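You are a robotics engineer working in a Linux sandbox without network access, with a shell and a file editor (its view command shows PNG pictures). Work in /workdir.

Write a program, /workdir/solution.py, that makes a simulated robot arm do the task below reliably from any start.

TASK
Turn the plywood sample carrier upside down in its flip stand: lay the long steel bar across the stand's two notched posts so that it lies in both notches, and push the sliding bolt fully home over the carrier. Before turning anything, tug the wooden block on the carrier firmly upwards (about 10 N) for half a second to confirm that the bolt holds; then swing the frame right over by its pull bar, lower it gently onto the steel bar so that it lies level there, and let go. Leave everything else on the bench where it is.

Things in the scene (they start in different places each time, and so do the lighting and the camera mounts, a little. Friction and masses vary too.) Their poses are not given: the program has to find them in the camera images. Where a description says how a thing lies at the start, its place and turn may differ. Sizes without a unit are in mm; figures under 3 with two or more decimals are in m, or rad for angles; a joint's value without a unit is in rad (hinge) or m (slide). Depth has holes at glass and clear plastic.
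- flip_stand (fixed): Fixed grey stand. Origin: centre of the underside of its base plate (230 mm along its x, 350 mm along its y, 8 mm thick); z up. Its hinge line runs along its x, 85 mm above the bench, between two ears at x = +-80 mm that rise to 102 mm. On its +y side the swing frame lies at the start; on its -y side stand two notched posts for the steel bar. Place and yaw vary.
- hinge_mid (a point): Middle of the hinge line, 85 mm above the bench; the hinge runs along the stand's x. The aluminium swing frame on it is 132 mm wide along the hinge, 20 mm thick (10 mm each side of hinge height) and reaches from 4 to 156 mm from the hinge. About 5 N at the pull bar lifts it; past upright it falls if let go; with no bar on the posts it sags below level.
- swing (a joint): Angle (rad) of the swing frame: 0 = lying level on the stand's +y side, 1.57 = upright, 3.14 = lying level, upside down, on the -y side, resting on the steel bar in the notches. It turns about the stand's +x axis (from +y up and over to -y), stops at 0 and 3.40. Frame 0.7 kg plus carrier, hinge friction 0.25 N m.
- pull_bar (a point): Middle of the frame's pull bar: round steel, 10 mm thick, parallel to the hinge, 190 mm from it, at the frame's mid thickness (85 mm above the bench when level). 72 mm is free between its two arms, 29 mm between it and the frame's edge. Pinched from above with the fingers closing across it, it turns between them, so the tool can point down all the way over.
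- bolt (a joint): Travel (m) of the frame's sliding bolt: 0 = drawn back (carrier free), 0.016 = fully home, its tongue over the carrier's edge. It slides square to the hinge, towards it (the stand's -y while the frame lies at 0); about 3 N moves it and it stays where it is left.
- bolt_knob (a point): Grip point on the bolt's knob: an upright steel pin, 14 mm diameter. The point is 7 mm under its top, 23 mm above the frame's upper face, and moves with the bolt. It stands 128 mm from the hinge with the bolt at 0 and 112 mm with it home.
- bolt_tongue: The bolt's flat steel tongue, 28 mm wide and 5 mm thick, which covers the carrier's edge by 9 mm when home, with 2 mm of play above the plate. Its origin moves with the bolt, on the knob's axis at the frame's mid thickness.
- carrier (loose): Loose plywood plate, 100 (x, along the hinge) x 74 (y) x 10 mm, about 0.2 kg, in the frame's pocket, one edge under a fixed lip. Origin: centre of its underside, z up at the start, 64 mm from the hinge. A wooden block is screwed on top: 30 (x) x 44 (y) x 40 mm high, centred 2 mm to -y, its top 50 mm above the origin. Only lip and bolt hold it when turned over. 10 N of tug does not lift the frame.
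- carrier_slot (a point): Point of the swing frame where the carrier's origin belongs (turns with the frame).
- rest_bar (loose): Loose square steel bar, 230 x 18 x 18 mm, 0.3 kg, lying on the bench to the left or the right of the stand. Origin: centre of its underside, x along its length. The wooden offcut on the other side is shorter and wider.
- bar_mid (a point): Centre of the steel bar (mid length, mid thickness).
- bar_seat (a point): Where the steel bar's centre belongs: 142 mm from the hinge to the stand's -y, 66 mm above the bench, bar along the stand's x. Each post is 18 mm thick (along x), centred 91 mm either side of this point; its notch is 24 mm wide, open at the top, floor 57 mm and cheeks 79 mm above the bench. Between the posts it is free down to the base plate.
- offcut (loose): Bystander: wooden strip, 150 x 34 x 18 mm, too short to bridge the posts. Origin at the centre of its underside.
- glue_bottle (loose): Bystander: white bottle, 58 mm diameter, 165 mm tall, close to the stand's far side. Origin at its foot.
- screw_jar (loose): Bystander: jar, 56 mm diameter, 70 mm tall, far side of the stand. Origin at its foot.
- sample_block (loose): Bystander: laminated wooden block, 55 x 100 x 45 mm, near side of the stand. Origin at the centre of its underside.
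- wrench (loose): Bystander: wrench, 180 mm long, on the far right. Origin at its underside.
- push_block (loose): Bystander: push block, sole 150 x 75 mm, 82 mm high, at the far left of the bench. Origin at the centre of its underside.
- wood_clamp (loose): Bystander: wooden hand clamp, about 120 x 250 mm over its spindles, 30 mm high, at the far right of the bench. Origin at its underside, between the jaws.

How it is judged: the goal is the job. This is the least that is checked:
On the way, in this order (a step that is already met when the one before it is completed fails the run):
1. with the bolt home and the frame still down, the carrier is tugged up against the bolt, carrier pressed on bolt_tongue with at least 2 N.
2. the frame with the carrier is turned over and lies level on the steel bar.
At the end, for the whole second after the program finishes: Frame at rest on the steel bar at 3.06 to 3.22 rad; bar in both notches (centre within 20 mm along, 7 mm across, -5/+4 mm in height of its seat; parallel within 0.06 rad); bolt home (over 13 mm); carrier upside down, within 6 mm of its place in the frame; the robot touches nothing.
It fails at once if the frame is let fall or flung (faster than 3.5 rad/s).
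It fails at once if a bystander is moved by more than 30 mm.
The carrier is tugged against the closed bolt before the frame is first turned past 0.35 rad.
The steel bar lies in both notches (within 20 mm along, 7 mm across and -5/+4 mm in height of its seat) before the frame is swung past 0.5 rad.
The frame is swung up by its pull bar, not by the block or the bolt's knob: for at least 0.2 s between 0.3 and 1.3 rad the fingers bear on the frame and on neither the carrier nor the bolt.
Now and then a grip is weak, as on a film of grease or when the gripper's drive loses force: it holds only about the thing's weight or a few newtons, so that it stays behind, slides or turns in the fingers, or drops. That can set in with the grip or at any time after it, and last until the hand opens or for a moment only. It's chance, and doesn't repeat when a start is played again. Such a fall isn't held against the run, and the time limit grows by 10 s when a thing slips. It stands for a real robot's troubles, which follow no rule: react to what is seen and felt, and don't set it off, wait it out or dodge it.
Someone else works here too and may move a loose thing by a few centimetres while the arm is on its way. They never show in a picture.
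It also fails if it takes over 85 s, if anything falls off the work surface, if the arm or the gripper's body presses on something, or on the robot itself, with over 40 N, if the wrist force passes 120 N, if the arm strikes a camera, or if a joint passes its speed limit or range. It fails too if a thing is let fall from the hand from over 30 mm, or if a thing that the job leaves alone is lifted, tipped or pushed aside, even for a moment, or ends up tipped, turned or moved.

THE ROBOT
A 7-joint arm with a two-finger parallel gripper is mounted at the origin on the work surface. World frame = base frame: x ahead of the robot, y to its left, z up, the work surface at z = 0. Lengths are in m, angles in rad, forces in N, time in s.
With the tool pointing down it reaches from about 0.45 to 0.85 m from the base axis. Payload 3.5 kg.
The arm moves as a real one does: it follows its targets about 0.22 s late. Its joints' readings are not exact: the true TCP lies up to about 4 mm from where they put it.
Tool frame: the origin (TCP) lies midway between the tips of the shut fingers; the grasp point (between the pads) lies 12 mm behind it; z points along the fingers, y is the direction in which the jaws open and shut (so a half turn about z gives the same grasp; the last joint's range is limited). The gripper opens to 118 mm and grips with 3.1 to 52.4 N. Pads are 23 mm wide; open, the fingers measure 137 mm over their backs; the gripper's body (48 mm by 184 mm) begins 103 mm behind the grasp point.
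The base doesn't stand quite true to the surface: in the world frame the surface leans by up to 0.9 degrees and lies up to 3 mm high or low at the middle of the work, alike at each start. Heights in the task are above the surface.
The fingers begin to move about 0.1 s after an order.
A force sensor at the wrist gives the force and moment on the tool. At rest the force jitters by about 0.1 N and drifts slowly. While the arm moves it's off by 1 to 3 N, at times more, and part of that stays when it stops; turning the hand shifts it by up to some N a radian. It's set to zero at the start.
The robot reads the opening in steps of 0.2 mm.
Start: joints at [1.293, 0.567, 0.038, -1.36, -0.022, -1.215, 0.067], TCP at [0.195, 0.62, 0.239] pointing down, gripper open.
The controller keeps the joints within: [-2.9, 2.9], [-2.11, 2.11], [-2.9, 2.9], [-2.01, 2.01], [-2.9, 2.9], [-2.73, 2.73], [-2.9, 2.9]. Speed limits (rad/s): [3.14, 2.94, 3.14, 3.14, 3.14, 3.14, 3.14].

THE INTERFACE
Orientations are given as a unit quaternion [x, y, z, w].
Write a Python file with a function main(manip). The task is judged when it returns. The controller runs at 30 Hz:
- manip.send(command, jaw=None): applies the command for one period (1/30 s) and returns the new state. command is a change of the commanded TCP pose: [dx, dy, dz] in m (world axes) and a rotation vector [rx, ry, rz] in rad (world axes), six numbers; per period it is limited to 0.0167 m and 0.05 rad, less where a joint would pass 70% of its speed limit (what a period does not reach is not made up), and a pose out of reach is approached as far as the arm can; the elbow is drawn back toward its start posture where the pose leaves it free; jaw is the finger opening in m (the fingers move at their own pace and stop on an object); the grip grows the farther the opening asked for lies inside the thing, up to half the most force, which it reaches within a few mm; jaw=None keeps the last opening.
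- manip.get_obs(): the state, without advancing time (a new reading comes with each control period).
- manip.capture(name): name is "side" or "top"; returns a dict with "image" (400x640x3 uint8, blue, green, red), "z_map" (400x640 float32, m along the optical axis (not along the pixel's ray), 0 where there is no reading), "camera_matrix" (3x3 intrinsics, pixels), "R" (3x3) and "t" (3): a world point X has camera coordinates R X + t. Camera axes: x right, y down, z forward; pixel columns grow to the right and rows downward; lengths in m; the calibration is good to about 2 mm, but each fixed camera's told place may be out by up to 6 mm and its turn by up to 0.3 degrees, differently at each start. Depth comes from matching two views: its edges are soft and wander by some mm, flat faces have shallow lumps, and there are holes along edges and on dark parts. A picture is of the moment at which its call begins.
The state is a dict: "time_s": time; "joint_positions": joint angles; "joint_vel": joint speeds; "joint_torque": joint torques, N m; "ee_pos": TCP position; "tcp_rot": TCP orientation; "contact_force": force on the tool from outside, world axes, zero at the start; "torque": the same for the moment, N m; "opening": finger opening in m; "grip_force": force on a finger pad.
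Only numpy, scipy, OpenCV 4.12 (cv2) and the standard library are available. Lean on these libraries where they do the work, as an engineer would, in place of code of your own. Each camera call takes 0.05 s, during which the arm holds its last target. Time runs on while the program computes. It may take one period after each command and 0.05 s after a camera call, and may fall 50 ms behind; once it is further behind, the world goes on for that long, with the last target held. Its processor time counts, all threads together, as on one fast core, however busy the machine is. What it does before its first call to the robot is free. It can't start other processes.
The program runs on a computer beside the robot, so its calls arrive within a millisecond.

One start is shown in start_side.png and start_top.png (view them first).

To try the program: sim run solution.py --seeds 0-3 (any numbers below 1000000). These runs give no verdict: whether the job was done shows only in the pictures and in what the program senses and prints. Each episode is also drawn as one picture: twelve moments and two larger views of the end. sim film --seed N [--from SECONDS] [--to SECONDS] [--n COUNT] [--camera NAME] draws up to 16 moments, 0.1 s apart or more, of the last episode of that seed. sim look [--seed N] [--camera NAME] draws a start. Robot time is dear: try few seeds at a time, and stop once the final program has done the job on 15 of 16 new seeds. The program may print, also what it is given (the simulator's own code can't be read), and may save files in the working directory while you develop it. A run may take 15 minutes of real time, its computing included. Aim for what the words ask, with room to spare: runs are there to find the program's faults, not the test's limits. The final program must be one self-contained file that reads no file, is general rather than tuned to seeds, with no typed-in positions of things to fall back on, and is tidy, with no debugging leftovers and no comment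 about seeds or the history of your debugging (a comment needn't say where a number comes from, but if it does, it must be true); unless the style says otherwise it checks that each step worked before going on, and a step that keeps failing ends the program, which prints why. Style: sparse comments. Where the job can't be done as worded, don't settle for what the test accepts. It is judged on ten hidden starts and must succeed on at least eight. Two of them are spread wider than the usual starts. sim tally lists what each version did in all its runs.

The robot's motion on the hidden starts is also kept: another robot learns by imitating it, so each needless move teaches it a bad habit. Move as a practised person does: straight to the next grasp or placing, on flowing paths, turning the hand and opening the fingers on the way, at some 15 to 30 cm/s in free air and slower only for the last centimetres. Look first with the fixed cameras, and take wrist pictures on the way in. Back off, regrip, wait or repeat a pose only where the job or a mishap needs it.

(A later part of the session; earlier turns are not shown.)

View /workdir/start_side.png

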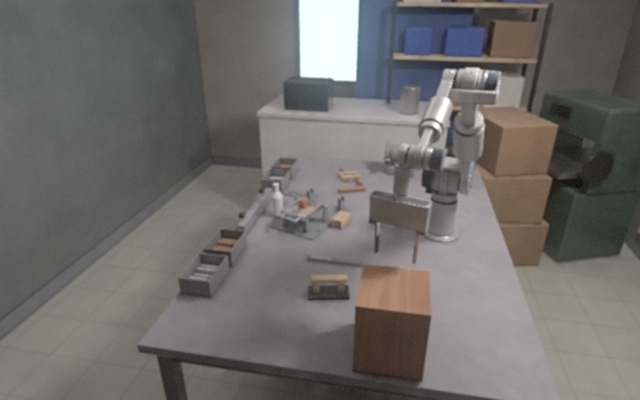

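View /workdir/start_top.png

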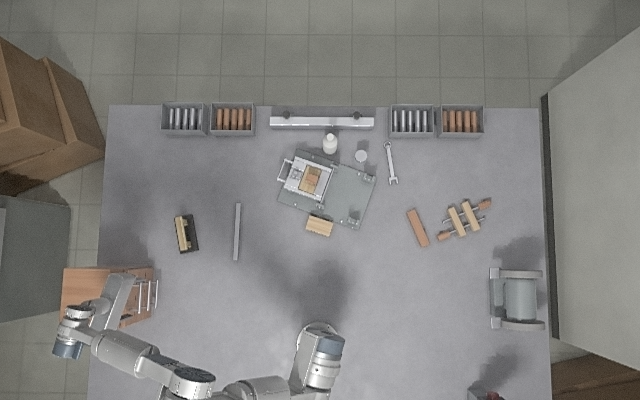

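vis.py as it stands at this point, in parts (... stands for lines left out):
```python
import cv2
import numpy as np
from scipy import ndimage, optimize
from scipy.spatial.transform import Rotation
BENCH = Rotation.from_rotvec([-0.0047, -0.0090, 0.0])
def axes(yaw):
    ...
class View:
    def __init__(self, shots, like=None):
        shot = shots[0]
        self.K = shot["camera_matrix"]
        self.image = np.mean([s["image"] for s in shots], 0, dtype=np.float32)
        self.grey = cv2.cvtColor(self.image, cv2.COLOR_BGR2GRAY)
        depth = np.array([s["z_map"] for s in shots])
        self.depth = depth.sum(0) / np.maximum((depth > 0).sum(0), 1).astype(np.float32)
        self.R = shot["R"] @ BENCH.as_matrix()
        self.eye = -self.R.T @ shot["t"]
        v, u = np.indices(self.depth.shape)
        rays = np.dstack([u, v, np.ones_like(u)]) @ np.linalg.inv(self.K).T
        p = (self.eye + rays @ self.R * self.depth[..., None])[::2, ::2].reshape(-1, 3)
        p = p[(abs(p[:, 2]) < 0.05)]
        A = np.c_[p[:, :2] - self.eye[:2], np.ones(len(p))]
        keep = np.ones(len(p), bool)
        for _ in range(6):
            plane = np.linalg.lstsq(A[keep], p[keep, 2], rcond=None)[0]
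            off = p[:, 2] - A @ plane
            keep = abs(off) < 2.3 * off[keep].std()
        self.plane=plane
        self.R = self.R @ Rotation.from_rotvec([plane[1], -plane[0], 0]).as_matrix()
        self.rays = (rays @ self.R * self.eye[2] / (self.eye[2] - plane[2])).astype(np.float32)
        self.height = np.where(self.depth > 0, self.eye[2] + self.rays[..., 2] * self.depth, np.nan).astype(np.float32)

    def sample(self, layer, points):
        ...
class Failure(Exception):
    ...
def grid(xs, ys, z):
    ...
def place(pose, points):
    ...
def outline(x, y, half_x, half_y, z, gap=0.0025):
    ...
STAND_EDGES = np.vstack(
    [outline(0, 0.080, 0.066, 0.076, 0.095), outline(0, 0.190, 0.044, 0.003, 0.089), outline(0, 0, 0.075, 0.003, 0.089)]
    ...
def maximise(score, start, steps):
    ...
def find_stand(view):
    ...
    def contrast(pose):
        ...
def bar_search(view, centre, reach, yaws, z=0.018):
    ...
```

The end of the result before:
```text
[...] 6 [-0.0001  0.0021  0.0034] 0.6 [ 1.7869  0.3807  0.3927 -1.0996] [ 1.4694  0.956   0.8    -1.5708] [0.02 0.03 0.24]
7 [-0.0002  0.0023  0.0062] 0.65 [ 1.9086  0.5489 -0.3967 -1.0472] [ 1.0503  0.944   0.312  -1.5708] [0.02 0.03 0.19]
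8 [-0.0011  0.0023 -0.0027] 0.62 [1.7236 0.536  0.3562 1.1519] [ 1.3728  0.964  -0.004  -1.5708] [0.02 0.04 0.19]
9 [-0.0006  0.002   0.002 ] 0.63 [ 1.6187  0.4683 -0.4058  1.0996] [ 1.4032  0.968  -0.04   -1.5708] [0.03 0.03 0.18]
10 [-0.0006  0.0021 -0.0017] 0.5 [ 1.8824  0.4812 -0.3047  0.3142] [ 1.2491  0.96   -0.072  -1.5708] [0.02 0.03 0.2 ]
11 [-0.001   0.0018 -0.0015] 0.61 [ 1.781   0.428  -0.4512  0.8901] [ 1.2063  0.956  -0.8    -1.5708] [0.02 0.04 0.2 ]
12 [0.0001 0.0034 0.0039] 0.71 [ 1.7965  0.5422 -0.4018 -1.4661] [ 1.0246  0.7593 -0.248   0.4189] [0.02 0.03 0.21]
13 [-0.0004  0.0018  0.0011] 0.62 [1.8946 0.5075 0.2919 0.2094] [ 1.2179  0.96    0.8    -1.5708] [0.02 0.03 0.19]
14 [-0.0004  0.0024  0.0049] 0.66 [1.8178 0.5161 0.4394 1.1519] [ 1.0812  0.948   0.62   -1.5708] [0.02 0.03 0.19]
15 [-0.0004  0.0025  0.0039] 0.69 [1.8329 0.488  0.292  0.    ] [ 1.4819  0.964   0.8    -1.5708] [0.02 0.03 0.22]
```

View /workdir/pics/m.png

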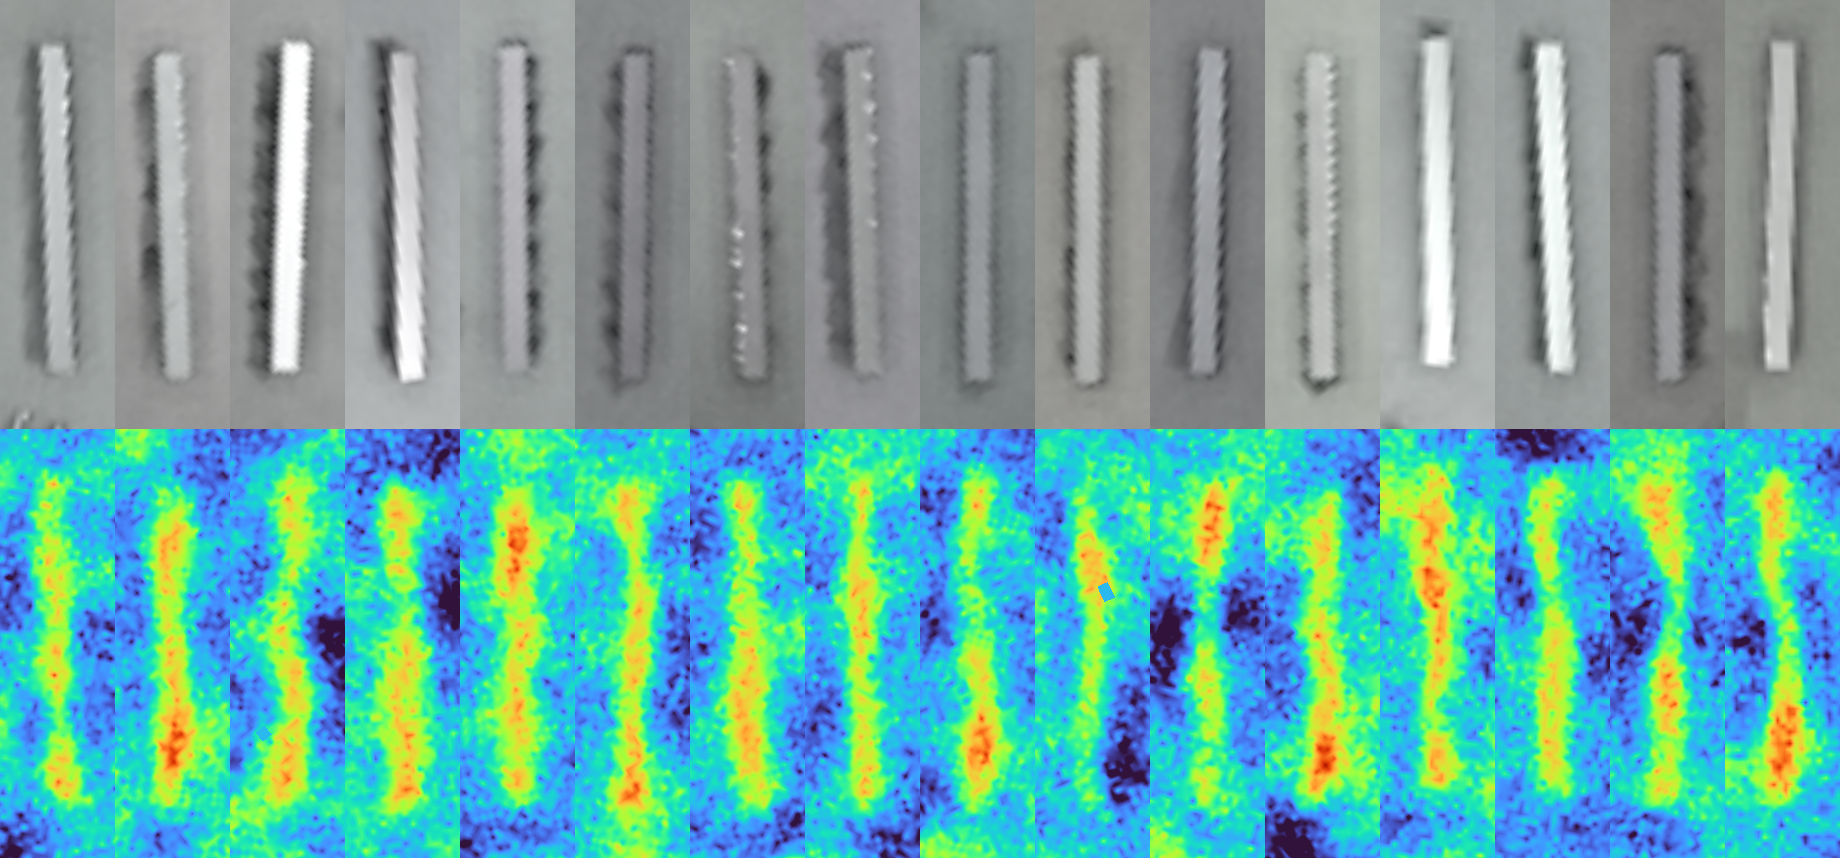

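```bash
cd /workdir; sed -i 's|^BENCH = .*|&\nBENCH_ORIGIN = np.array([0.0, 0.0, -0.0054])|; s|self.eye = -self.R.T @ shot\["t"\]|self.eye = -self.R.T @ (shot["t"] + shot["R"] @ BENCH_ORIGIN)|' vis.py
cat > arm.py <<'E'


DT = 1 / 30


def tool_down(yaw):
    return BENCH * Rotation.from_euler("xz", [np.pi, yaw])


class Arm:
    def __init__(self, manip):
        self.manip = manip
        self.read(manip.get_obs())
        self.target = self.pos.copy()
        self.yaw = self.true_yaw
        self.rot = Rotation.from_quat(self.obs["tcp_rot"])

    def read(self, obs):
        self.obs = obs
        self.pos = BENCH.apply(obs["ee_pos"] - BENCH_ORIGIN, inverse=True)
        self.force = BENCH.apply(obs["contact_force"], inverse=True)
        x = Rotation.from_quat(obs["tcp_rot"]).as_matrix()[:, 0]
        self.true_yaw = np.arctan2(x[1], x[0])

    def step(self, target=None, yaw=None, jaw=None):
        target = self.target if target is None else np.array(target)
        self.yaw = self.yaw if yaw is None else yaw
        rot = tool_down(self.yaw)
        self.read(self.manip.send(np.r_[BENCH.apply(target - self.target), (rot * self.rot.inv()).as_rotvec()], jaw))
        self.target, self.rot = target, rot

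    def line(self,p,T,yaw=None,jaw=None):
        a=self.target;y=self.yaw;yaw=y if yaw is None else yaw
        for u in np.linspace(0,1,int(T*30)+1)[1:]:
            u=u*u*(3-2*u);self.step(a+(p-a)*u,y+(yaw-y)*u,jaw)
E
cat > p1.py <<'E'
def main(manip):
    np.set_printoptions(precision=1,suppress=True,linewidth=200,floatmode='fixed',sign=' ')
    v=View([manip.capture('top') for _ in range(2)]);q,sc=find_stand(v);a=Arm(manip);A=axes(q[2]);O=place(q,[0,0,0])
    log=open('/workdir/p1.txt','w');st=a.step
    def step(*x,**k):
        st(*x,**k);o=a.obs
        print('%.2f'%o['time_s'],(a.target-O)@A*1e3,(a.pos-O)@A*1e3,'%.3f'%(a.true_yaw-a.yaw),a.force@A,o['torque']@A*100,'%.1f %.1f'%(o['opening']*1e3,o['grip_force']),file=log,flush=True)
    a.step=step
    wait=lambda n,j=None:[a.step(jaw=j) for _ in range(n)]
    def until(d,F,n):
        f0=a.force;d=A@np.array(d)
        for i in range(n):
            a.step(a.target+d*DT)
            if -(a.force-f0)@d/np.linalg.norm(d)>F:break
    a.line(place(q,[0,.165,.15]),3,q[2]+np.pi/2,.004);a.line(place(q,[0,.165,.111]),.6);wait(15)
    until([0,-.015,0],9,100);wait(12)
    a.line(a.target+A@[0,.005,0],.3);wait(15,.06)
    a.line(place(q,[0,.062,.111]),.8);wait(12);wait(25,.02)
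    until([0,0,.005],8,60);wait(15)
    a.line(place(q,[0,.062,.111]),.5);wait(15,.06)
    a.line(place(q,[0,.062,.146]),.6);wait(20,.0)
    until([0,0,-.01],3,70);wait(10)
    a.line(place(q,[0,.062,.16]),.5)
E
cat vis.py arm.py p1.py > probe.py; sim run probe.py --seeds 0; awk 'NR<110&&NR%5==0||NR>=110&&NR%2==0' p1.txt
```

```text
seed 0: ran (19.03 s)
  peaks (forces smoothed over 0.04 s; joint_speed as a share of its limit): {'wrist_N': 21.97, 'joint_speed': 0.22}
seed 0 drawn, picture: /workdir/pics/film_17_0.png
1 run
0.27 [-347.6  598.9  243.5] [-350.7  602.8  244.3] -0.004 [-0.1 -0.1 -0.1] [ 0.3  1.0 -0.4] 110.1 0.0
0.43 [-338.7  587.8  241.1] [-348.8  601.8  245.8] -0.010 [-0.2  0.1  0.4] [ 2.2  0.1 -0.6] 73.9 0.0
0.60 [-324.7  570.4  237.3] [-343.3  592.3  243.1] -0.011 [-1.2  0.4 -0.1] [ 2.8  4.1  0.5] 35.2 0.0
0.77 [-306.4  547.6  232.4] [-328.0  574.9  239.3] -0.019 [-1.9  0.2  1.1] [ 3.0  3.2 -0.2] 6.0 0.0
0.93 [-284.5  520.2  226.5] [-309.0  552.9  235.0] -0.024 [-0.9  0.1 -1.1] [ 2.2  3.8  0.4] 4.1 0.0
1.10 [-259.8  489.3  219.9] [-288.1  527.0  229.5] -0.029 [-0.8  0.4 -0.3] [ 2.0  4.6  0.3] 3.9 0.0
1.27 [-232.8  455.7  212.6] [-264.0  497.2  223.1] -0.032 [-1.5  0.7 -0.0] [ 2.4  5.7 -0.3] 3.9 0.0
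1.43 [-204.4  420.2  205.0] [-237.7  464.3  216.1] -0.034 [-1.0 -0.4 -0.4] [ 2.8  5.9  0.1] 3.9 0.0
1.60 [-175.3  383.9  197.2] [-209.8  429.5  208.6] -0.035 [-1.4  1.5  0.3] [ 2.0  5.8  0.0] 3.9 0.0
1.77 [-146.2  347.6  189.3] [-181.0  393.5  201.0] -0.036 [-2.0  2.1 -1.0] [ 1.4  6.5  0.8] 3.9 0.0
1.93 [-117.9  312.1  181.7] [-151.8  357.4  195.7] -0.035 [-1.0  0.5  0.4] [ 1.9  9.0  0.3] 3.9 0.0
2.10 [-90.9 278.5 174.5] [-123.0  321.9  189.7] -0.034 [-2.5  0.6  0.9] [ 1.6  8.8 -0.1] 3.9 0.0
2.27 [-66.1 247.6 167.8] [-97.9 285.2 180.6] -0.033 [-2.6  1.1  0.7] [ 1.6  9.5 -0.5] 3.9 0.0
2.43 [-44.3 220.3 161.9] [-74.6 250.7 172.6] -0.034 [-2.3  0.6 -1.1] [  2.0  10.6   0.4] 3.9 0.0
2.60 [-26.0 197.4 157.0] [-52.5 222.0 166.7] -0.033 [-3.3 -0.4 -0.4] [ 1.0  9.8  0.9] 3.9 0.0
2.77 [-12.0 180.0 153.2] [-33.8 198.8 161.4] -0.029 [-2.1  1.5 -1.1] [  0.7  10.4   0.3] 3.9 0.0
2.93 [ -3.1 168.9 150.8] [-17.9 180.5 157.4] -0.022 [-3.0  0.5  0.0] [-0.6 11.4  0.4] 3.9 0.0
3.10 [   0.0  165.0  150.0] [ -5.5 171.2 153.4] -0.010 [-2.5  0.9  0.0] [ 0.4  9.4  0.6] 3.9 0.0
3.27 [   0.0  165.0  142.6] [ -1.2 166.3 150.9] -0.003 [-3.1  0.2  0.5] [  1.2  10.8   0.7] 3.9 0.0
3.43 [   0.0  165.0  127.3] [ -0.2 165.6 145.9] -0.000 [-4.0  0.3  0.6] [  1.7  15.0   1.1] 3.9 0.0
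3.60 [   0.0  165.0  113.9] [   2.4  166.6  133.1] 0.001 [-4.0  0.5 -0.8] [  1.6  12.3   0.9] 3.9 0.0
3.77 [   0.0  165.0  111.0] [   0.7  166.3  118.5] 0.002 [-3.5  0.1 -0.2] [  1.0  12.2   0.6] 3.9 0.0
3.83 [   0.0  165.0  111.0] [   0.4  166.3  115.2] 0.003 [-3.3  0.0 -0.2] [  0.6  12.1   0.5] 3.9 0.0
3.90 [   0.0  165.0  111.0] [   0.4  166.3  113.4] 0.003 [-3.5  0.0 -0.5] [  1.9  12.9   0.6] 3.9 0.0
3.97 [   0.0  165.0  111.0] [   0.4  166.3  112.7] 0.003 [-3.7  0.3 -0.2] [  1.4  13.0   1.4] 3.9 0.0
4.03 [   0.0  165.0  111.0] [   0.6  166.1  112.4] 0.003 [-3.9  0.8  0.2] [  3.7  13.6   0.2] 3.9 0.0
4.10 [   0.0  165.0  111.0] [   0.7  165.2  112.3] 0.002 [-3.5  0.2 -0.0] [  1.6  12.9   1.0] 3.9 0.0
4.17 [   0.0  165.0  111.0] [   0.8  164.5  112.3] 0.001 [-3.5  0.1  0.0] [  0.0  12.4   1.2] 3.9 0.0
4.23 [ -0.0 164.5 111.0] [   0.7  164.4  112.1] -0.000 [-3.4  0.3  0.0] [ 1.6 12.7 -0.6] 3.9 0.0
4.30 [ -0.0 163.5 111.0] [   0.7  164.2  112.0] -0.001 [-3.3  0.5  0.0] [  2.1  12.6   0.5] 3.9 0.0
4.37 [ -0.0 162.5 111.0] [   0.6  164.0  111.9] -0.001 [-3.5  0.6 -0.3] [  1.3  11.7   0.1] 3.9 0.0
4.43 [ -0.0 161.5 111.0] [   0.4  163.8  111.8] -0.000 [-3.6  0.6 -0.2] [  2.4  12.0   1.0] 3.9 0.0
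4.50 [ -0.0 160.5 111.0] [   0.2  163.6  111.6] 0.000 [-3.3  0.4 -0.2] [  1.2  12.8   0.9] 3.9 0.0
4.57 [ -0.0 159.5 111.0] [ -0.0 163.3 111.4] 0.001 [-3.3  0.4 -0.2] [  1.5  13.0   0.7] 3.9 0.0
4.63 [ -0.0 158.5 111.0] [ -0.3 163.1 111.3] 0.002 [-3.4  0.5 -0.1] [  2.2  13.1   0.1] 3.9 0.0
4.70 [ -0.0 157.5 111.0] [ -0.5 162.7 111.0] 0.003 [-3.8  0.5  0.1] [  3.0  13.1   0.4] 3.9 0.0
4.77 [ -0.0 156.5 111.0] [ -0.6 161.7 110.8] 0.003 [-3.9  0.1 -0.1] [  3.3  12.5   0.8] 3.9 0.0
4.83 [ -0.0 155.5 111.0] [ -0.6 160.3 110.6] 0.003 [-3.5  0.4 -0.3] [  1.4  13.1   0.9] 3.9 0.0
4.90 [ -0.0 154.5 111.0] [ -0.5 158.8 110.4] 0.002 [-3.4  0.3 -0.1] [ 1.6 12.7 -0.5] 3.9 0.0
4.97 [ -0.0 153.5 111.0] [ -0.5 157.4 110.2] 0.001 [-3.5  0.4 -0.1] [  2.3  12.9   1.0] 3.9 0.0
5.03 [ -0.0 152.5 111.0] [ -0.4 156.1 110.0] 0.001 [-3.5  0.3 -0.3] [  1.7  12.0   0.8] 3.9 0.0
5.10 [ -0.0 151.5 111.0] [ -0.4 154.9 109.8] 0.000 [-3.9  0.5 -0.4] [  2.1  12.4   0.3] 3.9 0.0
5.17 [ -0.0 150.5 111.0] [ -0.4 153.8 109.7] 0.000 [-4.0 -0.2 -0.5] [ 0.9 13.4 -0.1] 3.9 0.0
5.23 [ -0.0 149.5 111.0] [ -0.3 152.8 110.1] 0.000 [-3.5  0.0  0.0] [  2.2  13.7   0.8] 3.9 0.0
5.30 [ -0.0 148.5 111.0] [ -0.1 151.7 110.7] -0.000 [-3.3  0.3 -0.3] [  1.9  12.7   0.1] 3.9 0.0
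5.37 [ -0.0 147.5 111.0] [   0.0  150.8  111.1] -0.000 [-3.5  0.5 -0.0] [  2.1  12.5   0.3] 3.9 0.0
5.43 [ -0.0 146.5 111.0] [   0.1  149.8  111.4] -0.000 [-3.6  0.4 -0.2] [  1.2  12.7   0.7] 3.9 0.0
5.50 [ -0.0 145.5 111.0] [   0.1  148.8  111.5] -0.000 [-3.8  0.2 -0.2] [  2.1  13.1   0.8] 3.9 0.0
5.57 [ -0.0 144.5 111.0] [   0.1  147.8  111.6] -0.000 [-3.7  0.2  0.0] [  1.9  12.2   0.5] 3.9 0.0
5.63 [ -0.0 143.5 111.0] [   0.1  146.8  111.7] -0.000 [-3.8  0.6 -0.1] [  2.1  13.1   0.4] 3.9 0.0
5.70 [ -0.0 142.5 111.0] [   0.1  145.8  111.7] -0.000 [-3.6  0.3 -0.1] [  1.9  12.4   0.7] 3.9 0.0
5.77 [ -0.0 141.5 111.0] [   0.2  144.8  111.7] -0.000 [-3.3  0.2 -0.1] [ 2.7 12.4 -0.2] 3.9 0.0
5.83 [ -0.0 140.5 111.0] [   0.2  143.8  111.7] -0.000 [-3.4  0.4 -0.3] [  2.7  11.3   1.0] 3.9 0.0
5.90 [ -0.0 139.5 111.0] [   0.2  142.8  111.7] -0.000 [-3.4  0.1  0.1] [  1.7  11.5   0.8] 3.9 0.0
5.97 [ -0.0 138.5 111.0] [   0.1  141.8  111.7] -0.000 [-3.1  0.2  0.2] [  2.3  11.9   1.5] 3.9 0.0
6.03 [ -0.0 137.5 111.0] [   0.2  140.8  111.7] -0.000 [-3.4  0.5 -0.1] [  2.5  12.4   0.1] 3.9 0.0
6.10 [ -0.0 136.5 111.0] [   0.2  139.9  111.7] -0.000 [-3.5  2.9  0.3] [54.1 16.7 -1.2] 3.9 1.3
6.17 [ -0.0 135.5 111.0] [   0.2  139.6  111.8] -0.000 [-3.9  3.3  0.1] [58.0 18.7 -0.1] 3.9 1.3
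6.23 [ -0.0 134.5 111.0] [   0.1  138.8  111.7] 0.000 [-3.8  2.9  0.1] [55.7 15.0 -0.8] 3.9 1.3
6.30 [ -0.0 133.5 111.0] [   0.2  137.9  111.8] 0.001 [-3.8  2.8  0.2] [56.7 14.5 -0.0] 3.9 1.3
6.37 [ -0.0 132.5 111.0] [   0.2  136.9  111.7] 0.001 [-3.6  2.9  0.4] [56.2 14.4 -0.8] 3.9 1.3
6.43 [ -0.0 131.5 111.0] [   0.2  135.6  111.8] 0.001 [-3.8  3.0 -0.1] [57.1 12.9 -1.2] 3.9 1.3
6.50 [ -0.0 130.5 111.0] [   0.2  134.0  111.7] 0.000 [-3.9  3.0  0.0] [56.9 14.2 -1.2] 3.9 1.3
6.57 [ -0.0 129.5 111.0] [   0.2  132.8  111.7] 0.000 [-4.0  2.6 -0.1] [56.4 14.1 -0.4] 3.9 1.3
6.63 [ -0.0 128.5 111.0] [   0.2  131.8  111.7] 0.000 [-3.8  3.1  0.1] [56.6 15.3 -0.6] 3.9 1.3
6.70 [ -0.0 127.5 111.0] [   0.2  130.7  111.8] 0.000 [-3.2  3.0  0.2] [56.1 15.3 -1.6] 3.9 1.3
6.77 [ -0.0 126.5 111.0] [   0.2  129.9  111.7] -0.000 [-3.6  3.0 -0.1] [57.2 12.9 -0.9] 3.9 1.3
6.83 [ -0.0 125.5 111.0] [   0.2  128.9  111.7] -0.000 [-3.5  3.0 -0.0] [57.9 11.2 -0.8] 3.9 1.3
6.90 [ -0.0 124.5 111.0] [   0.2  128.2  111.7] -0.000 [-4.1  6.2  1.0] [120.2  19.1  -2.0] 3.9 2.7
6.97 [ -0.0 123.5 111.0] [   0.2  128.1  111.8] -0.001 [-4.3  8.7  0.6] [178.4  25.1  -3.7] 3.9 4.1
7.03 [ -0.0 123.0 111.0] [   0.2  128.0  111.8] -0.000 [-4.2 10.8  0.7] [227.7  29.7  -4.1] 3.9 5.2
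7.10 [ -0.0 123.0 111.0] [   0.3  127.9  111.8] -0.000 [-4.5 13.4  0.9] [274.3  34.2  -4.9] 3.9 6.3
7.17 [ -0.0 123.0 111.0] [   0.3  127.9  111.8] 0.000 [-4.6 14.6  0.9] [302.7  34.5  -6.1] 3.9 6.9
7.23 [ -0.0 123.0 111.0] [   0.2  127.9  111.8] 0.000 [-4.5 15.1  0.7] [312.5  35.0  -6.6] 3.9 7.1
7.30 [ -0.0 123.0 111.0] [   0.3  127.9  111.9] 0.001 [-4.5 15.1  0.8] [313.6  35.0  -5.5] 3.9 7.2
7.37 [ -0.0 123.0 111.0] [   0.3  127.9  111.8] 0.001 [-4.5 15.0  0.8] [311.4  33.2  -6.7] 3.9 7.1
7.43 [ -0.0 123.2 111.0] [   0.2  127.9  111.8] 0.001 [-4.5 14.8  0.9] [308.8  32.6  -5.0] 3.9 7.1
7.50 [ -0.0 124.3 111.0] [   0.2  127.9  111.8] 0.001 [-4.4 14.6  0.9] [305.9  33.3  -5.7] 3.9 7.0
7.57 [ -0.0 125.9 111.0] [   0.2  127.9  111.9] 0.001 [-4.4 14.6  1.0] [304.7  32.0  -5.7] 3.9 7.0
7.63 [ -0.0 127.4 111.0] [   0.2  127.9  111.8] 0.001 [-4.4 14.5  1.0] [303.7  30.9  -5.4] 3.9 7.0
7.70 [ -0.0 128.0 111.0] [   0.2  127.9  111.8] 0.001 [-4.4 14.5  1.0] [304.1  31.8  -5.6] 3.9 7.0
7.77 [ -0.0 128.0 111.0] [   0.2  127.9  111.8] -0.000 [-4.1 14.5  0.8] [301.5  25.6  -5.0] 3.9 6.9
7.83 [ -0.0 128.0 111.0] [   1.1  128.0  111.9] -0.001 [ 5.9 12.7 -2.4] [ 262.0 -197.3    5.6] 6.7 5.8
7.90 [ -0.0 128.0 111.0] [   2.0  127.7  111.9] -0.003 [-1.2  3.2 -0.4] [ 51.8 -31.1   1.6] 18.3 1.0
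7.97 [ -0.0 128.0 111.0] [   1.7  126.3  112.0] -0.005 [-3.3  0.4  0.2] [  0.4  10.2   0.5] 32.8 0.0
8.03 [ -0.0 128.0 111.0] [   1.1  125.5  112.1] -0.007 [-3.4  0.2 -0.0] [  1.2  11.9   0.5] 48.1 0.0
8.10 [ -0.0 128.0 111.0] [   0.8  125.2  112.1] -0.007 [-3.2  0.7  0.1] [ 2.0 11.5 -0.0] 57.1 0.0
8.17 [ -0.0 128.0 111.0] [   0.5  125.1  112.1] -0.006 [-3.5  0.4  0.0] [ 1.8 12.4 -0.3] 59.3 0.0
8.23 [ -0.0 127.7 111.0] [   0.2  125.5  112.1] -0.005 [-3.4  0.4  0.3] [  2.0  12.9   0.5] 59.9 0.0
8.30 [ -0.0 125.2 111.0] [ -0.1 126.1 112.2] -0.004 [-3.3  0.3  0.1] [  2.0  13.1   0.7] 60.0 0.0
8.37 [ -0.0 120.6 111.0] [ -0.2 126.4 112.2] -0.003 [-3.6  0.4  0.1] [  3.3  13.1   1.3] 60.0 0.0
8.43 [ -0.0 114.4 111.0] [ -0.2 126.3 112.2] -0.002 [-3.8  0.2  0.2] [  2.3  13.3   0.6] 60.0 0.0
8.50 [ -0.0 107.1 111.0] [ -0.1 125.9 112.2] 0.002 [-3.6  1.0  0.1] [  6.5  13.8   1.2] 60.0 0.0
8.57 [ -0.0  99.1 111.0] [   0.4  123.0  112.1] 0.005 [-3.3  0.7 -0.5] [  5.7  13.7   1.1] 60.0 0.0
8.63 [ -0.0  90.9 111.0] [   0.5  117.3  111.6] 0.006 [-3.4 -0.3 -0.7] [  4.9  11.8   0.8] 60.0 0.0
8.70 [ -0.0  82.9 111.0] [ -0.6 109.8 110.6] 0.006 [-3.7 -0.0  0.1] [  3.8  12.5   0.7] 60.0 0.0
8.77 [ -0.0  75.6 111.0] [ -1.1 101.1 110.4] 0.005 [-2.5  0.4 -0.6] [  2.9  13.4   0.8] 60.0 0.0
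8.83 [ -0.0  69.4 111.0] [ -0.5  92.2 110.8] 0.003 [-3.7  0.5 -0.8] [  1.7  12.1   0.9] 60.0 0.0
8.90 [ -0.0  64.8 111.0] [ -0.1  83.8 111.4] 0.002 [-3.6 -0.4 -0.4] [  0.3  12.0   1.4] 60.0 0.0
8.97 [ -0.0  62.3 111.0] [   0.2   76.5  111.7] 0.001 [-4.1 -0.8  0.7] [-0.9 12.5 -0.2] 60.0 0.0
9.03 [ -0.0  62.0 111.0] [   0.3   70.5  111.8] 0.001 [-3.7 -0.6  1.0] [-2.6 12.5  0.7] 60.0 0.0
9.10 [ -0.0  62.0 111.0] [   0.3   66.2  111.9] 0.000 [-3.9 -0.1 -0.2] [-1.3 12.5  0.3] 60.0 0.0
9.17 [ -0.0  62.0 111.0] [   0.2   64.1  111.8] -0.000 [-3.4  0.1 -0.2] [ 0.3 12.2 -0.2] 60.0 0.0
9.23 [ -0.0  62.0 111.0] [   0.2   63.1  111.8] -0.000 [-3.6  0.3 -0.1] [ 1.1 13.3 -0.2] 60.0 0.0
9.30 [ -0.0  62.0 111.0] [   0.2   62.7  111.7] 0.000 [-3.5  0.3  0.0] [  2.2  12.9   1.0] 60.0 0.0
9.37 [ -0.0  62.0 111.0] [   0.2   62.7  111.7] 0.001 [-3.3  0.4  0.0] [  1.7  12.2   0.7] 60.0 0.0
9.43 [ -0.0  62.0 111.0] [   0.1   62.7  111.7] 0.001 [-3.4  0.4  0.1] [ 2.1 12.3 -0.4] 60.0 0.0
9.50 [ -0.0  62.0 111.0] [   0.1   62.8  111.7] 0.001 [-3.6  0.4 -0.0] [  2.6  12.2   0.5] 60.0 0.0
9.57 [ -0.0  62.0 111.0] [   0.1   62.8  111.7] 0.001 [-3.4  0.4  0.1] [ 2.7 13.3 -0.2] 52.2 0.0
9.63 [ -0.0  62.0 111.0] [   0.0   62.7  111.7] 0.001 [-5.9  0.2 -0.0] [-1.4 42.6  0.5] 38.5 0.2
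9.70 [ -0.0  62.0 111.0] [ -3.0  62.6 111.5] -0.001 [-10.3   3.3   8.8] [  67.8  194.9    1.2] 29.9 26.2
9.77 [ -0.0  62.0 111.0] [ -2.9  62.6 111.5] -0.001 [-9.5  1.9  0.8] [ 38.8 171.5  -0.6] 29.9 26.2
9.83 [ -0.0  62.0 111.0] [ -3.0  62.6 111.5] -0.001 [-9.4  1.6  0.9] [ 33.4 171.7  -0.3] 29.9 26.2
9.90 [ -0.0  62.0 111.0] [ -2.8  62.6 111.5] -0.001 [-9.8  0.1  1.0] [ -3.7 147.1  -3.9] 29.9 14.4
9.97 [ -0.0  62.0 111.0] [ -2.8  62.6 111.5] -0.001 [-9.7  0.0  0.7] [  0.3 144.5  -4.0] 29.9 12.9
10.03 [ -0.0  62.0 111.0] [ -2.8  62.6 111.5] -0.001 [-9.5  0.1  0.9] [  1.4 145.9  -3.4] 29.9 12.8
10.10 [ -0.0  62.0 111.0] [ -2.8  62.4 111.5] -0.001 [-8.7  1.0  0.3] [ 22.8 131.8  -2.9] 29.9 12.8
10.17 [ -0.0  62.0 111.0] [ -2.8  62.2 111.6] -0.001 [-8.5  1.3 -0.1] [ 22.5 124.4  -2.1] 29.9 12.8
10.23 [ -0.0  62.0 111.0] [ -2.8  62.1 111.6] -0.001 [-9.6  1.2  0.6] [ 22.7 152.0  -2.2] 29.9 12.8
10.30 [ -0.0  62.0 111.3] [ -2.8  62.1 111.6] -0.001 [-9.4  1.1  0.4] [ 22.4 148.1  -2.7] 29.9 12.8
10.37 [ -0.0  62.0 111.7] [ -2.8  62.1 111.6] -0.001 [-9.5  1.2  0.3] [ 23.6 146.0  -2.9] 29.9 12.8
10.43 [ -0.0  62.0 112.0] [ -2.8  62.0 111.6] -0.001 [-9.2  1.1  0.1] [ 23.2 142.9  -2.6] 29.9 12.8
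10.50 [ -0.0  62.0 112.3] [ -2.8  62.0 111.6] -0.001 [-9.1  1.3  0.1] [ 22.3 142.7  -2.1] 29.9 12.8
10.57 [ -0.0  62.0 112.7] [ -2.8  62.0 111.6] -0.001 [-9.1  1.1 -0.0] [ 22.9 140.3  -2.0] 29.9 12.8
10.63 [ -0.0  62.0 113.0] [ -2.8  61.9 111.6] -0.001 [-8.9  1.1  0.1] [ 22.6 138.3  -2.4] 29.9 12.8
10.70 [ -0.0  62.0 113.3] [ -2.8  61.9 111.6] -0.001 [-8.7  1.2 -0.3] [ 20.4 137.1  -2.6] 29.9 12.8
10.77 [ -0.0  62.0 113.7] [ -2.7  61.7 111.9] -0.002 [-9.0  0.4 -0.9] [  4.7 136.0  -2.3] 29.9 12.8
10.83 [ -0.0  62.0 114.0] [ -2.6  61.6 112.2] -0.002 [-9.3  0.3 -1.0] [  3.3 148.2  -0.4] 29.9 12.8
10.90 [ -0.0  62.0 114.3] [ -2.5  61.6 112.5] -0.002 [-9.4  0.3 -0.9] [  1.8 154.9  -2.0] 29.9 12.8
10.97 [ -0.0  62.0 114.7] [ -2.5  61.5 112.8] -0.002 [-9.6  0.5 -1.0] [  1.7 159.5  -1.1] 29.9 12.8
11.03 [ -0.0  62.0 115.0] [ -2.4  61.5 113.0] -0.002 [-9.8  0.2 -1.0] [  1.0 161.7  -0.2] 29.9 12.8
11.10 [ -0.0  62.0 115.3] [ -2.4  61.5 113.2] -0.002 [-9.9  0.1 -1.1] [  1.6 165.5  -0.2] 30.1 12.8
11.17 [ -0.0  62.0 115.7] [ -2.3  61.5 113.5] -0.002 [-10.3   0.4  -1.1] [  2.1 166.3  -0.2] 30.1 12.8
11.23 [ -0.0  62.0 116.0] [ -2.2  61.5 113.7] -0.002 [-10.1   0.5  -1.1] [  0.9 168.2  -1.0] 30.1 12.8
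11.30 [ -0.0  62.0 116.3] [ -2.5  61.4 114.0] -0.002 [-9.7  0.2 -1.2] [  0.8 153.4  -0.6] 29.9 12.8
11.37 [ -0.0  62.0 116.7] [ -2.5  61.4 114.3] -0.002 [-9.4  0.3 -1.3] [  1.8 145.1  -1.7] 29.9 12.8
11.43 [ -0.0  62.0 117.0] [ -2.5  61.4 114.5] -0.002 [-8.9  0.4 -1.5] [   1.5  137.3    0.2] 29.9 12.8
11.50 [ -0.0  62.0 117.3] [ -2.6  61.3 114.8] -0.002 [-8.7  0.4 -1.7] [   2.2  131.0    0.1] 29.9 12.8
11.57 [ -0.0  62.0 117.7] [ -2.7  61.3 115.0] -0.002 [-8.0  0.5 -1.4] [  0.5 113.7  -1.0] 29.9 12.8
11.63 [ -0.0  62.0 118.0] [ -2.8  61.3 115.3] -0.002 [-6.8  0.3 -1.1] [ 1.5 84.6 -0.1] 29.9 12.8
11.70 [ -0.0  62.0 118.3] [ -2.8  61.3 115.8] -0.002 [-6.7  0.1 -1.5] [ 1.5 82.9 -0.7] 29.9 12.8
11.77 [ -0.0  62.0 118.7] [ -2.6  61.3 116.6] -0.002 [-7.9 -0.0 -1.2] [ -0.9 112.7  -1.9] 29.9 12.8
11.83 [ -0.0  62.0 119.0] [ -2.2  61.4 117.4] -0.002 [-8.6 -0.1 -1.2] [ -2.9 139.5  -0.4] 29.9 12.8
11.90 [ -0.0  62.0 119.3] [ -2.2  61.4 117.9] -0.002 [-9.2  0.1 -1.2] [  0.1 151.9  -0.9] 29.9 12.8
11.97 [ -0.0  62.0 119.7] [ -2.2  61.4 118.2] -0.002 [-9.3  0.3 -1.3] [  0.3 151.5  -0.8] 29.9 12.8
12.03 [ -0.0  62.0 120.0] [ -2.2  61.4 118.5] -0.002 [-9.4  0.0 -1.4] [ -0.5 150.4  -0.2] 29.9 12.8
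12.10 [ -0.0  62.0 120.3] [ -2.2  61.4 118.8] -0.002 [-9.4  0.2 -1.4] [ -0.3 151.3  -0.7] 29.9 12.8
12.17 [ -0.0  62.0 120.7] [ -2.2  61.4 119.2] -0.002 [-9.4  0.2 -1.4] [  0.0 151.3  -1.4] 29.9 12.8
12.23 [ -0.0  62.0 121.0] [ -2.2  61.4 119.5] -0.002 [-9.4  0.4 -1.2] [ -0.9 150.3  -0.4] 29.9 12.8
12.30 [ -0.0  62.0 121.0] [ -2.1  61.4 119.9] -0.002 [-9.6  0.5 -1.3] [  0.6 151.4  -1.3] 29.9 12.8
12.37 [ -0.0  62.0 121.0] [ -2.2  61.4 120.2] -0.002 [-9.5  0.5 -1.2] [  1.6 151.7  -0.4] 29.9 12.8
12.43 [ -0.0  62.0 121.0] [ -2.2  61.4 120.4] -0.002 [-9.8  0.5 -1.1] [  0.5 151.5  -0.9] 29.9 12.8
12.50 [ -0.0  62.0 121.0] [ -2.2  61.4 120.5] -0.002 [-9.5  0.5 -1.0] [  1.5 151.7  -0.6] 29.9 12.8
12.57 [ -0.0  62.0 121.0] [ -2.2  61.4 120.5] -0.002 [-9.5  0.5 -1.2] [  1.0 150.5  -0.5] 29.9 12.8
12.63 [ -0.0  62.0 121.0] [ -2.1  61.4 120.6] -0.002 [-9.6  0.5 -1.0] [  0.7 151.7  -1.8] 29.9 12.8
12.70 [ -0.0  62.0 121.0] [ -2.2  61.4 120.5] -0.002 [-9.5  0.5 -1.1] [  1.9 151.3  -1.7] 29.9 12.8
12.77 [ -0.0  62.0 120.9] [ -2.2  61.4 120.6] -0.002 [-9.5  0.4 -1.1] [  0.9 150.5  -1.1] 29.9 12.8
12.83 [ -0.0  62.0 120.0] [ -2.1  61.3 120.6] -0.002 [-9.5  0.4 -1.1] [  1.3 150.9  -1.9] 29.9 12.8
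12.90 [ -0.0  62.0 118.4] [ -2.2  61.4 120.6] -0.002 [-9.5  0.5 -1.0] [  1.3 151.5  -1.3] 29.9 12.8
12.97 [ -0.0  62.0 116.5] [ -2.2  61.4 120.6] -0.002 [-9.5  0.3 -1.1] [  1.1 151.5  -1.0] 29.9 12.8
13.03 [ -0.0  62.0 114.5] [ -2.2  61.4 120.6] -0.002 [-9.5  0.5 -1.1] [  1.0 150.5  -0.8] 29.9 12.8
13.10 [ -0.0  62.0 112.8] [ -2.2  61.4 120.6] -0.002 [-9.5  0.4 -1.3] [  0.1 151.1  -0.5] 29.9 12.8
13.17 [ -0.0  62.0 111.5] [ -2.2  61.4 120.6] -0.002 [-11.9   0.4   0.4] [ -2.3 205.8  -2.3] 29.9 12.8
13.23 [ -0.0  62.0 111.0] [ -2.1  61.4 120.2] -0.001 [-14.7   0.4   1.3] [  0.8 266.4  -1.8] 29.9 12.8
13.30 [ -0.0  62.0 111.0] [ -2.1  61.5 119.3] -0.001 [-16.5   0.0   1.1] [ -0.7 307.3  -1.6] 29.9 12.8
13.37 [ -0.0  62.0 111.0] [ -1.0  61.5 118.5] -0.001 [-9.4 -0.8  0.7] [-26.9 145.1   0.8] 32.7 3.0
13.43 [ -0.0  62.0 111.0] [   2.7   61.8  118.1] -0.001 [-3.3  0.8  0.4] [ 3.0  8.8  1.2] 44.3 0.0
13.50 [ -0.0  62.0 111.0] [   3.2   61.8  117.4] -0.002 [-3.9  0.6 -0.1] [ 2.1 14.0 -0.2] 55.7 0.0
13.57 [ -0.0  62.0 111.0] [   3.2   61.8  116.3] -0.001 [-3.9  0.6 -0.1] [  2.6  14.5   0.4] 59.0 0.0
13.63 [ -0.0  62.0 111.0] [   3.1   61.8  115.3] -0.001 [-3.7  0.3 -0.3] [  0.0  13.7   1.7] 59.7 0.0
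13.70 [ -0.0  62.0 111.0] [   2.7   61.8  114.3] -0.001 [-3.3  0.2 -0.2] [  2.2  12.1   1.0] 60.0 0.0
13.77 [ -0.0  62.0 111.3] [   1.8   61.6  113.4] -0.002 [-3.5  0.3  0.2] [  0.6  13.4   0.3] 60.0 0.0
13.83 [ -0.0  62.0 113.6] [   1.2   61.5  112.8] -0.002 [-3.7  0.2 -0.2] [  1.1  12.9   1.1] 60.0 0.0
13.90 [ -0.0  62.0 117.6] [   1.1   61.5  112.7] -0.001 [-3.4  0.4  0.2] [ 2.8 11.9 -0.0] 60.0 0.0
13.97 [ -0.0  62.0 122.8] [   1.1   61.5  112.7] -0.001 [-3.5  0.4  0.1] [  1.9  12.4   0.4] 60.0 0.0
14.03 [ -0.0  62.0 128.5] [   0.5   61.4  112.7] -0.001 [-3.4  0.8 -0.3] [  3.9  10.6   0.1] 60.0 0.0
14.10 [ -0.0  62.0 134.2] [ -2.2  61.0 114.3] -0.001 [-3.7  0.7  0.2] [  1.9  12.7   0.5] 60.0 0.0
14.17 [ -0.0  62.0 139.4] [ -3.7  60.8 118.7] -0.002 [-3.9  0.7 -0.1] [  0.2  14.5   0.2] 60.0 0.0
14.23 [ -0.0  62.0 143.4] [ -2.6  61.0 125.3] -0.002 [-3.9  0.5 -0.4] [  2.4  13.2   0.0] 60.0 0.0
14.30 [ -0.0  62.0 145.7] [ -1.3  61.2 132.1] -0.002 [-3.4  0.7  0.2] [  0.7  12.3   0.9] 60.0 0.0
14.37 [ -0.0  62.0 146.0] [ -0.6  61.5 137.7] -0.001 [-3.6  0.4  0.1] [  2.2  11.8   0.8] 60.0 0.0
14.43 [ -0.0  62.0 146.0] [ -0.2  61.9 141.8] -0.001 [-3.5  0.3 -0.4] [-0.0 12.3  0.3] 60.0 0.0
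14.50 [ -0.0  62.0 146.0] [ -0.1  62.2 144.2] -0.000 [-3.3  0.6  0.4] [  1.6  13.6   0.2] 52.2 0.0
14.57 [ -0.0  62.0 146.0] [ -0.1  62.2 145.2] -0.000 [-3.6  0.1  0.1] [  0.5  13.1   0.6] 38.5 0.0
14.63 [ -0.0  62.0 146.0] [ -0.2  62.3 145.7] -0.001 [-3.6  0.0 -0.3] [  0.6  12.4   1.2] 23.6 0.0
14.70 [ -0.0  62.0 146.0] [ -0.2  62.3 145.9] -0.001 [-3.5  0.2 -0.3] [  1.3  11.8   1.2] 8.6 0.0
14.77 [ -0.0  62.0 146.0] [ -0.2  62.3 146.1] -0.001 [-3.4  0.3 -0.3] [ 2.0 12.8 -0.2] 2.1 0.0
14.83 [ -0.0  62.0 146.0] [ -0.1  62.3 146.3] -0.001 [-3.7  0.3 -0.4] [ 0.2 12.2 -0.2] 0.5 0.0
14.90 [ -0.0  62.0 146.0] [ -0.1  62.3 146.4] -0.001 [-3.6  0.2 -0.3] [  0.9  12.2   0.7] 0.5 0.0
14.97 [ -0.0  62.0 146.0] [ -0.1  62.2 146.5] -0.001 [-3.7  0.4 -0.2] [  2.5  12.1   0.2] 0.5 0.0
15.03 [ -0.0  62.0 145.7] [   0.0   62.0  146.6] -0.001 [-3.5  0.2 -0.3] [  1.4  12.0   0.1] 0.5 0.0
15.10 [ -0.0  62.0 145.0] [   0.0   62.0  146.7] -0.001 [-3.5  0.4 -0.2] [  1.3  13.3   0.5] 0.5 0.0
15.17 [ -0.0  62.0 144.3] [   0.1   61.9  146.7] -0.001 [-3.7  0.3 -0.2] [  1.1  12.6   0.3] 0.5 0.0
15.23 [ -0.0  62.0 143.7] [   0.1   61.9  146.7] -0.001 [-3.5  0.1 -0.3] [  1.7  12.8   0.7] 0.5 0.0
15.30 [ -0.0  62.0 143.0] [   0.0   61.9  146.7] -0.001 [-3.5  0.2 -0.3] [  1.2  12.9   1.0] 0.5 0.0
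15.37 [ -0.0  62.0 142.3] [   0.1   61.9  146.7] -0.001 [-3.7  0.3 -0.3] [  1.7  12.9   0.6] 0.5 0.0
15.43 [ -0.0  62.0 141.7] [   0.1   61.8  146.7] -0.001 [-3.6  0.3 -0.3] [  1.6  13.2   1.0] 0.5 0.0
15.50 [ -0.0  62.0 141.0] [   0.5   61.9  146.7] -0.001 [-3.6  0.0  0.0] [  1.4  13.6   0.8] 0.5 0.0
15.57 [ -0.0  62.0 140.3] [   1.5   62.0  146.7] -0.001 [-3.4 -0.0 -0.2] [  0.9  13.0   0.4] 0.5 0.0
15.63 [ -0.0  62.0 139.7] [   2.2   62.2  146.3] -0.001 [-3.2  0.1 -0.1] [  0.6  11.8   0.5] 0.5 0.0
15.70 [ -0.0  62.0 139.0] [   2.7   62.2  145.4] -0.001 [-3.2  0.4  0.0] [  1.7  11.6   1.6] 0.5 0.0
15.77 [ -0.0  62.0 138.3] [   2.5   62.2  143.9] -0.001 [-3.1  0.3 -0.1] [ 1.8 12.4 -0.3] 0.5 0.0
15.83 [ -0.0  62.0 137.7] [   1.6   62.1  142.3] -0.001 [-3.4  0.5 -0.1] [  1.1  14.8   1.0] 0.5 0.0
15.90 [ -0.0  62.0 137.0] [   1.1   62.0  140.9] -0.001 [-3.5  0.5 -0.2] [  2.5  13.2   0.2] 0.5 0.0
15.97 [ -0.0  62.0 136.3] [   0.8   61.9  139.9] -0.001 [-3.4  0.7 -0.2] [  3.1  13.2   0.5] 0.5 0.0
16.03 [ -0.0  62.0 135.7] [   0.6   61.9  139.0] -0.001 [-3.3  0.4  0.1] [ 1.8 11.9 -0.3] 0.5 0.0
16.10 [ -0.0  62.0 135.0] [   0.5   61.8  138.2] -0.001 [-3.2  0.5  0.0] [  2.9  13.2   1.3] 0.5 0.0
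16.17 [ -0.0  62.0 134.3] [   0.4   61.8  137.4] -0.001 [-3.6  0.3 -0.1] [  2.3  12.0   0.6] 0.5 0.0
16.23 [ -0.0  62.0 133.7] [   0.3   61.8  136.7] -0.001 [-3.5  0.4 -0.1] [  1.9  12.5   0.2] 0.5 0.0
16.30 [ -0.0  62.0 133.0] [   0.2   61.8  136.0] -0.001 [-3.5  0.2 -0.1] [  2.6  13.8   0.4] 0.5 0.0
16.37 [ -0.0  62.0 132.3] [   0.2   61.8  135.3] -0.001 [-3.7  0.0  0.2] [  2.1  13.5   1.5] 0.5 0.0
16.43 [ -0.0  62.0 131.7] [   0.2   61.8  134.6] -0.001 [-3.9 -0.0  0.1] [  2.2  13.9   0.1] 0.5 0.0
16.50 [ -0.0  62.0 131.0] [   0.2   61.8  133.9] -0.001 [-3.4  0.5 -0.0] [  1.8  12.4   0.0] 0.5 0.0
16.57 [ -0.0  62.0 130.3] [   0.2   61.8  133.2] -0.001 [-3.4  0.5  0.0] [  2.1  12.5   1.1] 0.5 0.0
16.63 [ -0.0  62.0 129.7] [   0.2   61.8  132.5] -0.001 [-3.4  0.5 -0.1] [ 2.2 11.4 -0.2] 0.5 0.0
16.70 [ -0.0  62.0 129.0] [   0.2   61.8  131.9] -0.001 [-3.7  0.6 -0.1] [  2.7  13.1   1.1] 0.5 0.0
16.77 [ -0.0  62.0 128.3] [   0.2   62.1  131.2] -0.000 [-3.7  0.6 -0.1] [  3.1  12.7   0.5] 0.5 0.0
16.83 [ -0.0  62.0 127.7] [   0.2   62.5  130.5] 0.000 [-3.4  0.6 -0.2] [  2.3  12.4   0.7] 0.5 0.0
16.90 [ -0.0  62.0 127.0] [   0.2   62.5  130.0] 0.000 [-4.8  0.9  8.8] [11.6 48.7 -0.1] 0.5 4.3
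16.97 [ -0.0  62.0 127.0] [   0.2   62.5  129.9] 0.000 [-5.6  1.0 12.5] [16.7 63.2 -0.4] 0.5 6.3
17.03 [ -0.0  62.0 127.0] [   0.2   62.5  129.9] 0.000 [-7.2  1.0 13.7] [ 11.7 100.4  -1.1] 0.5 6.8
17.10 [ -0.0  62.0 127.0] [   0.2   62.5  129.9] 0.000 [-7.1  1.1 13.6] [12.1 99.9 -1.4] 0.5 6.8
17.17 [ -0.0  62.0 127.0] [   0.2   62.5  129.9] 0.000 [-7.4  1.0 14.5] [ 14.7 104.2  -0.1] 0.5 7.2
17.23 [ -0.0  62.0 127.0] [   0.2   62.5  129.9] 0.000 [-8.6  1.4 21.4] [ 22.3 132.5  -0.6] 0.5 10.7
17.30 [ -0.0  62.0 128.6] [   0.2   62.5  129.9] 0.000 [-8.7  1.4 21.3] [  23.2  131.8    0.7] 0.5 10.7
17.37 [ -0.0  62.0 132.8] [   0.2   62.5  129.9] 0.000 [-8.6  1.5 21.2] [ 24.3 130.9  -0.3] 0.5 10.7
17.43 [ -0.0  62.0 138.6] [   0.2   62.5  129.9] 0.000 [-8.5  1.4 21.2] [ 22.9 131.9  -0.2] 0.5 10.7
17.50 [ -0.0  62.0 145.1] [   0.2   62.5  129.9] 0.000 [-7.6  1.5 20.0] [  23.5  110.9    0.5] 0.5 10.1
17.57 [ -0.0  62.0 151.4] [ -0.6  62.4 130.4] 0.000 [-3.0  1.4 -1.5] [ 1.8  7.1  0.5] 0.5 0.0
17.63 [ -0.0  62.0 156.6] [ -3.6  61.9 133.0] 0.000 [-4.0  1.0 -1.7] [ 1.5 18.3 -0.2] 0.5 0.0
17.70 [ -0.0  62.0 159.6] [ -3.4  62.0 139.2] 0.000 [-4.6  0.5 -0.5] [  2.5  13.0   1.3] 0.5 0.0
```

View /workdir/pics/film_17_0.png

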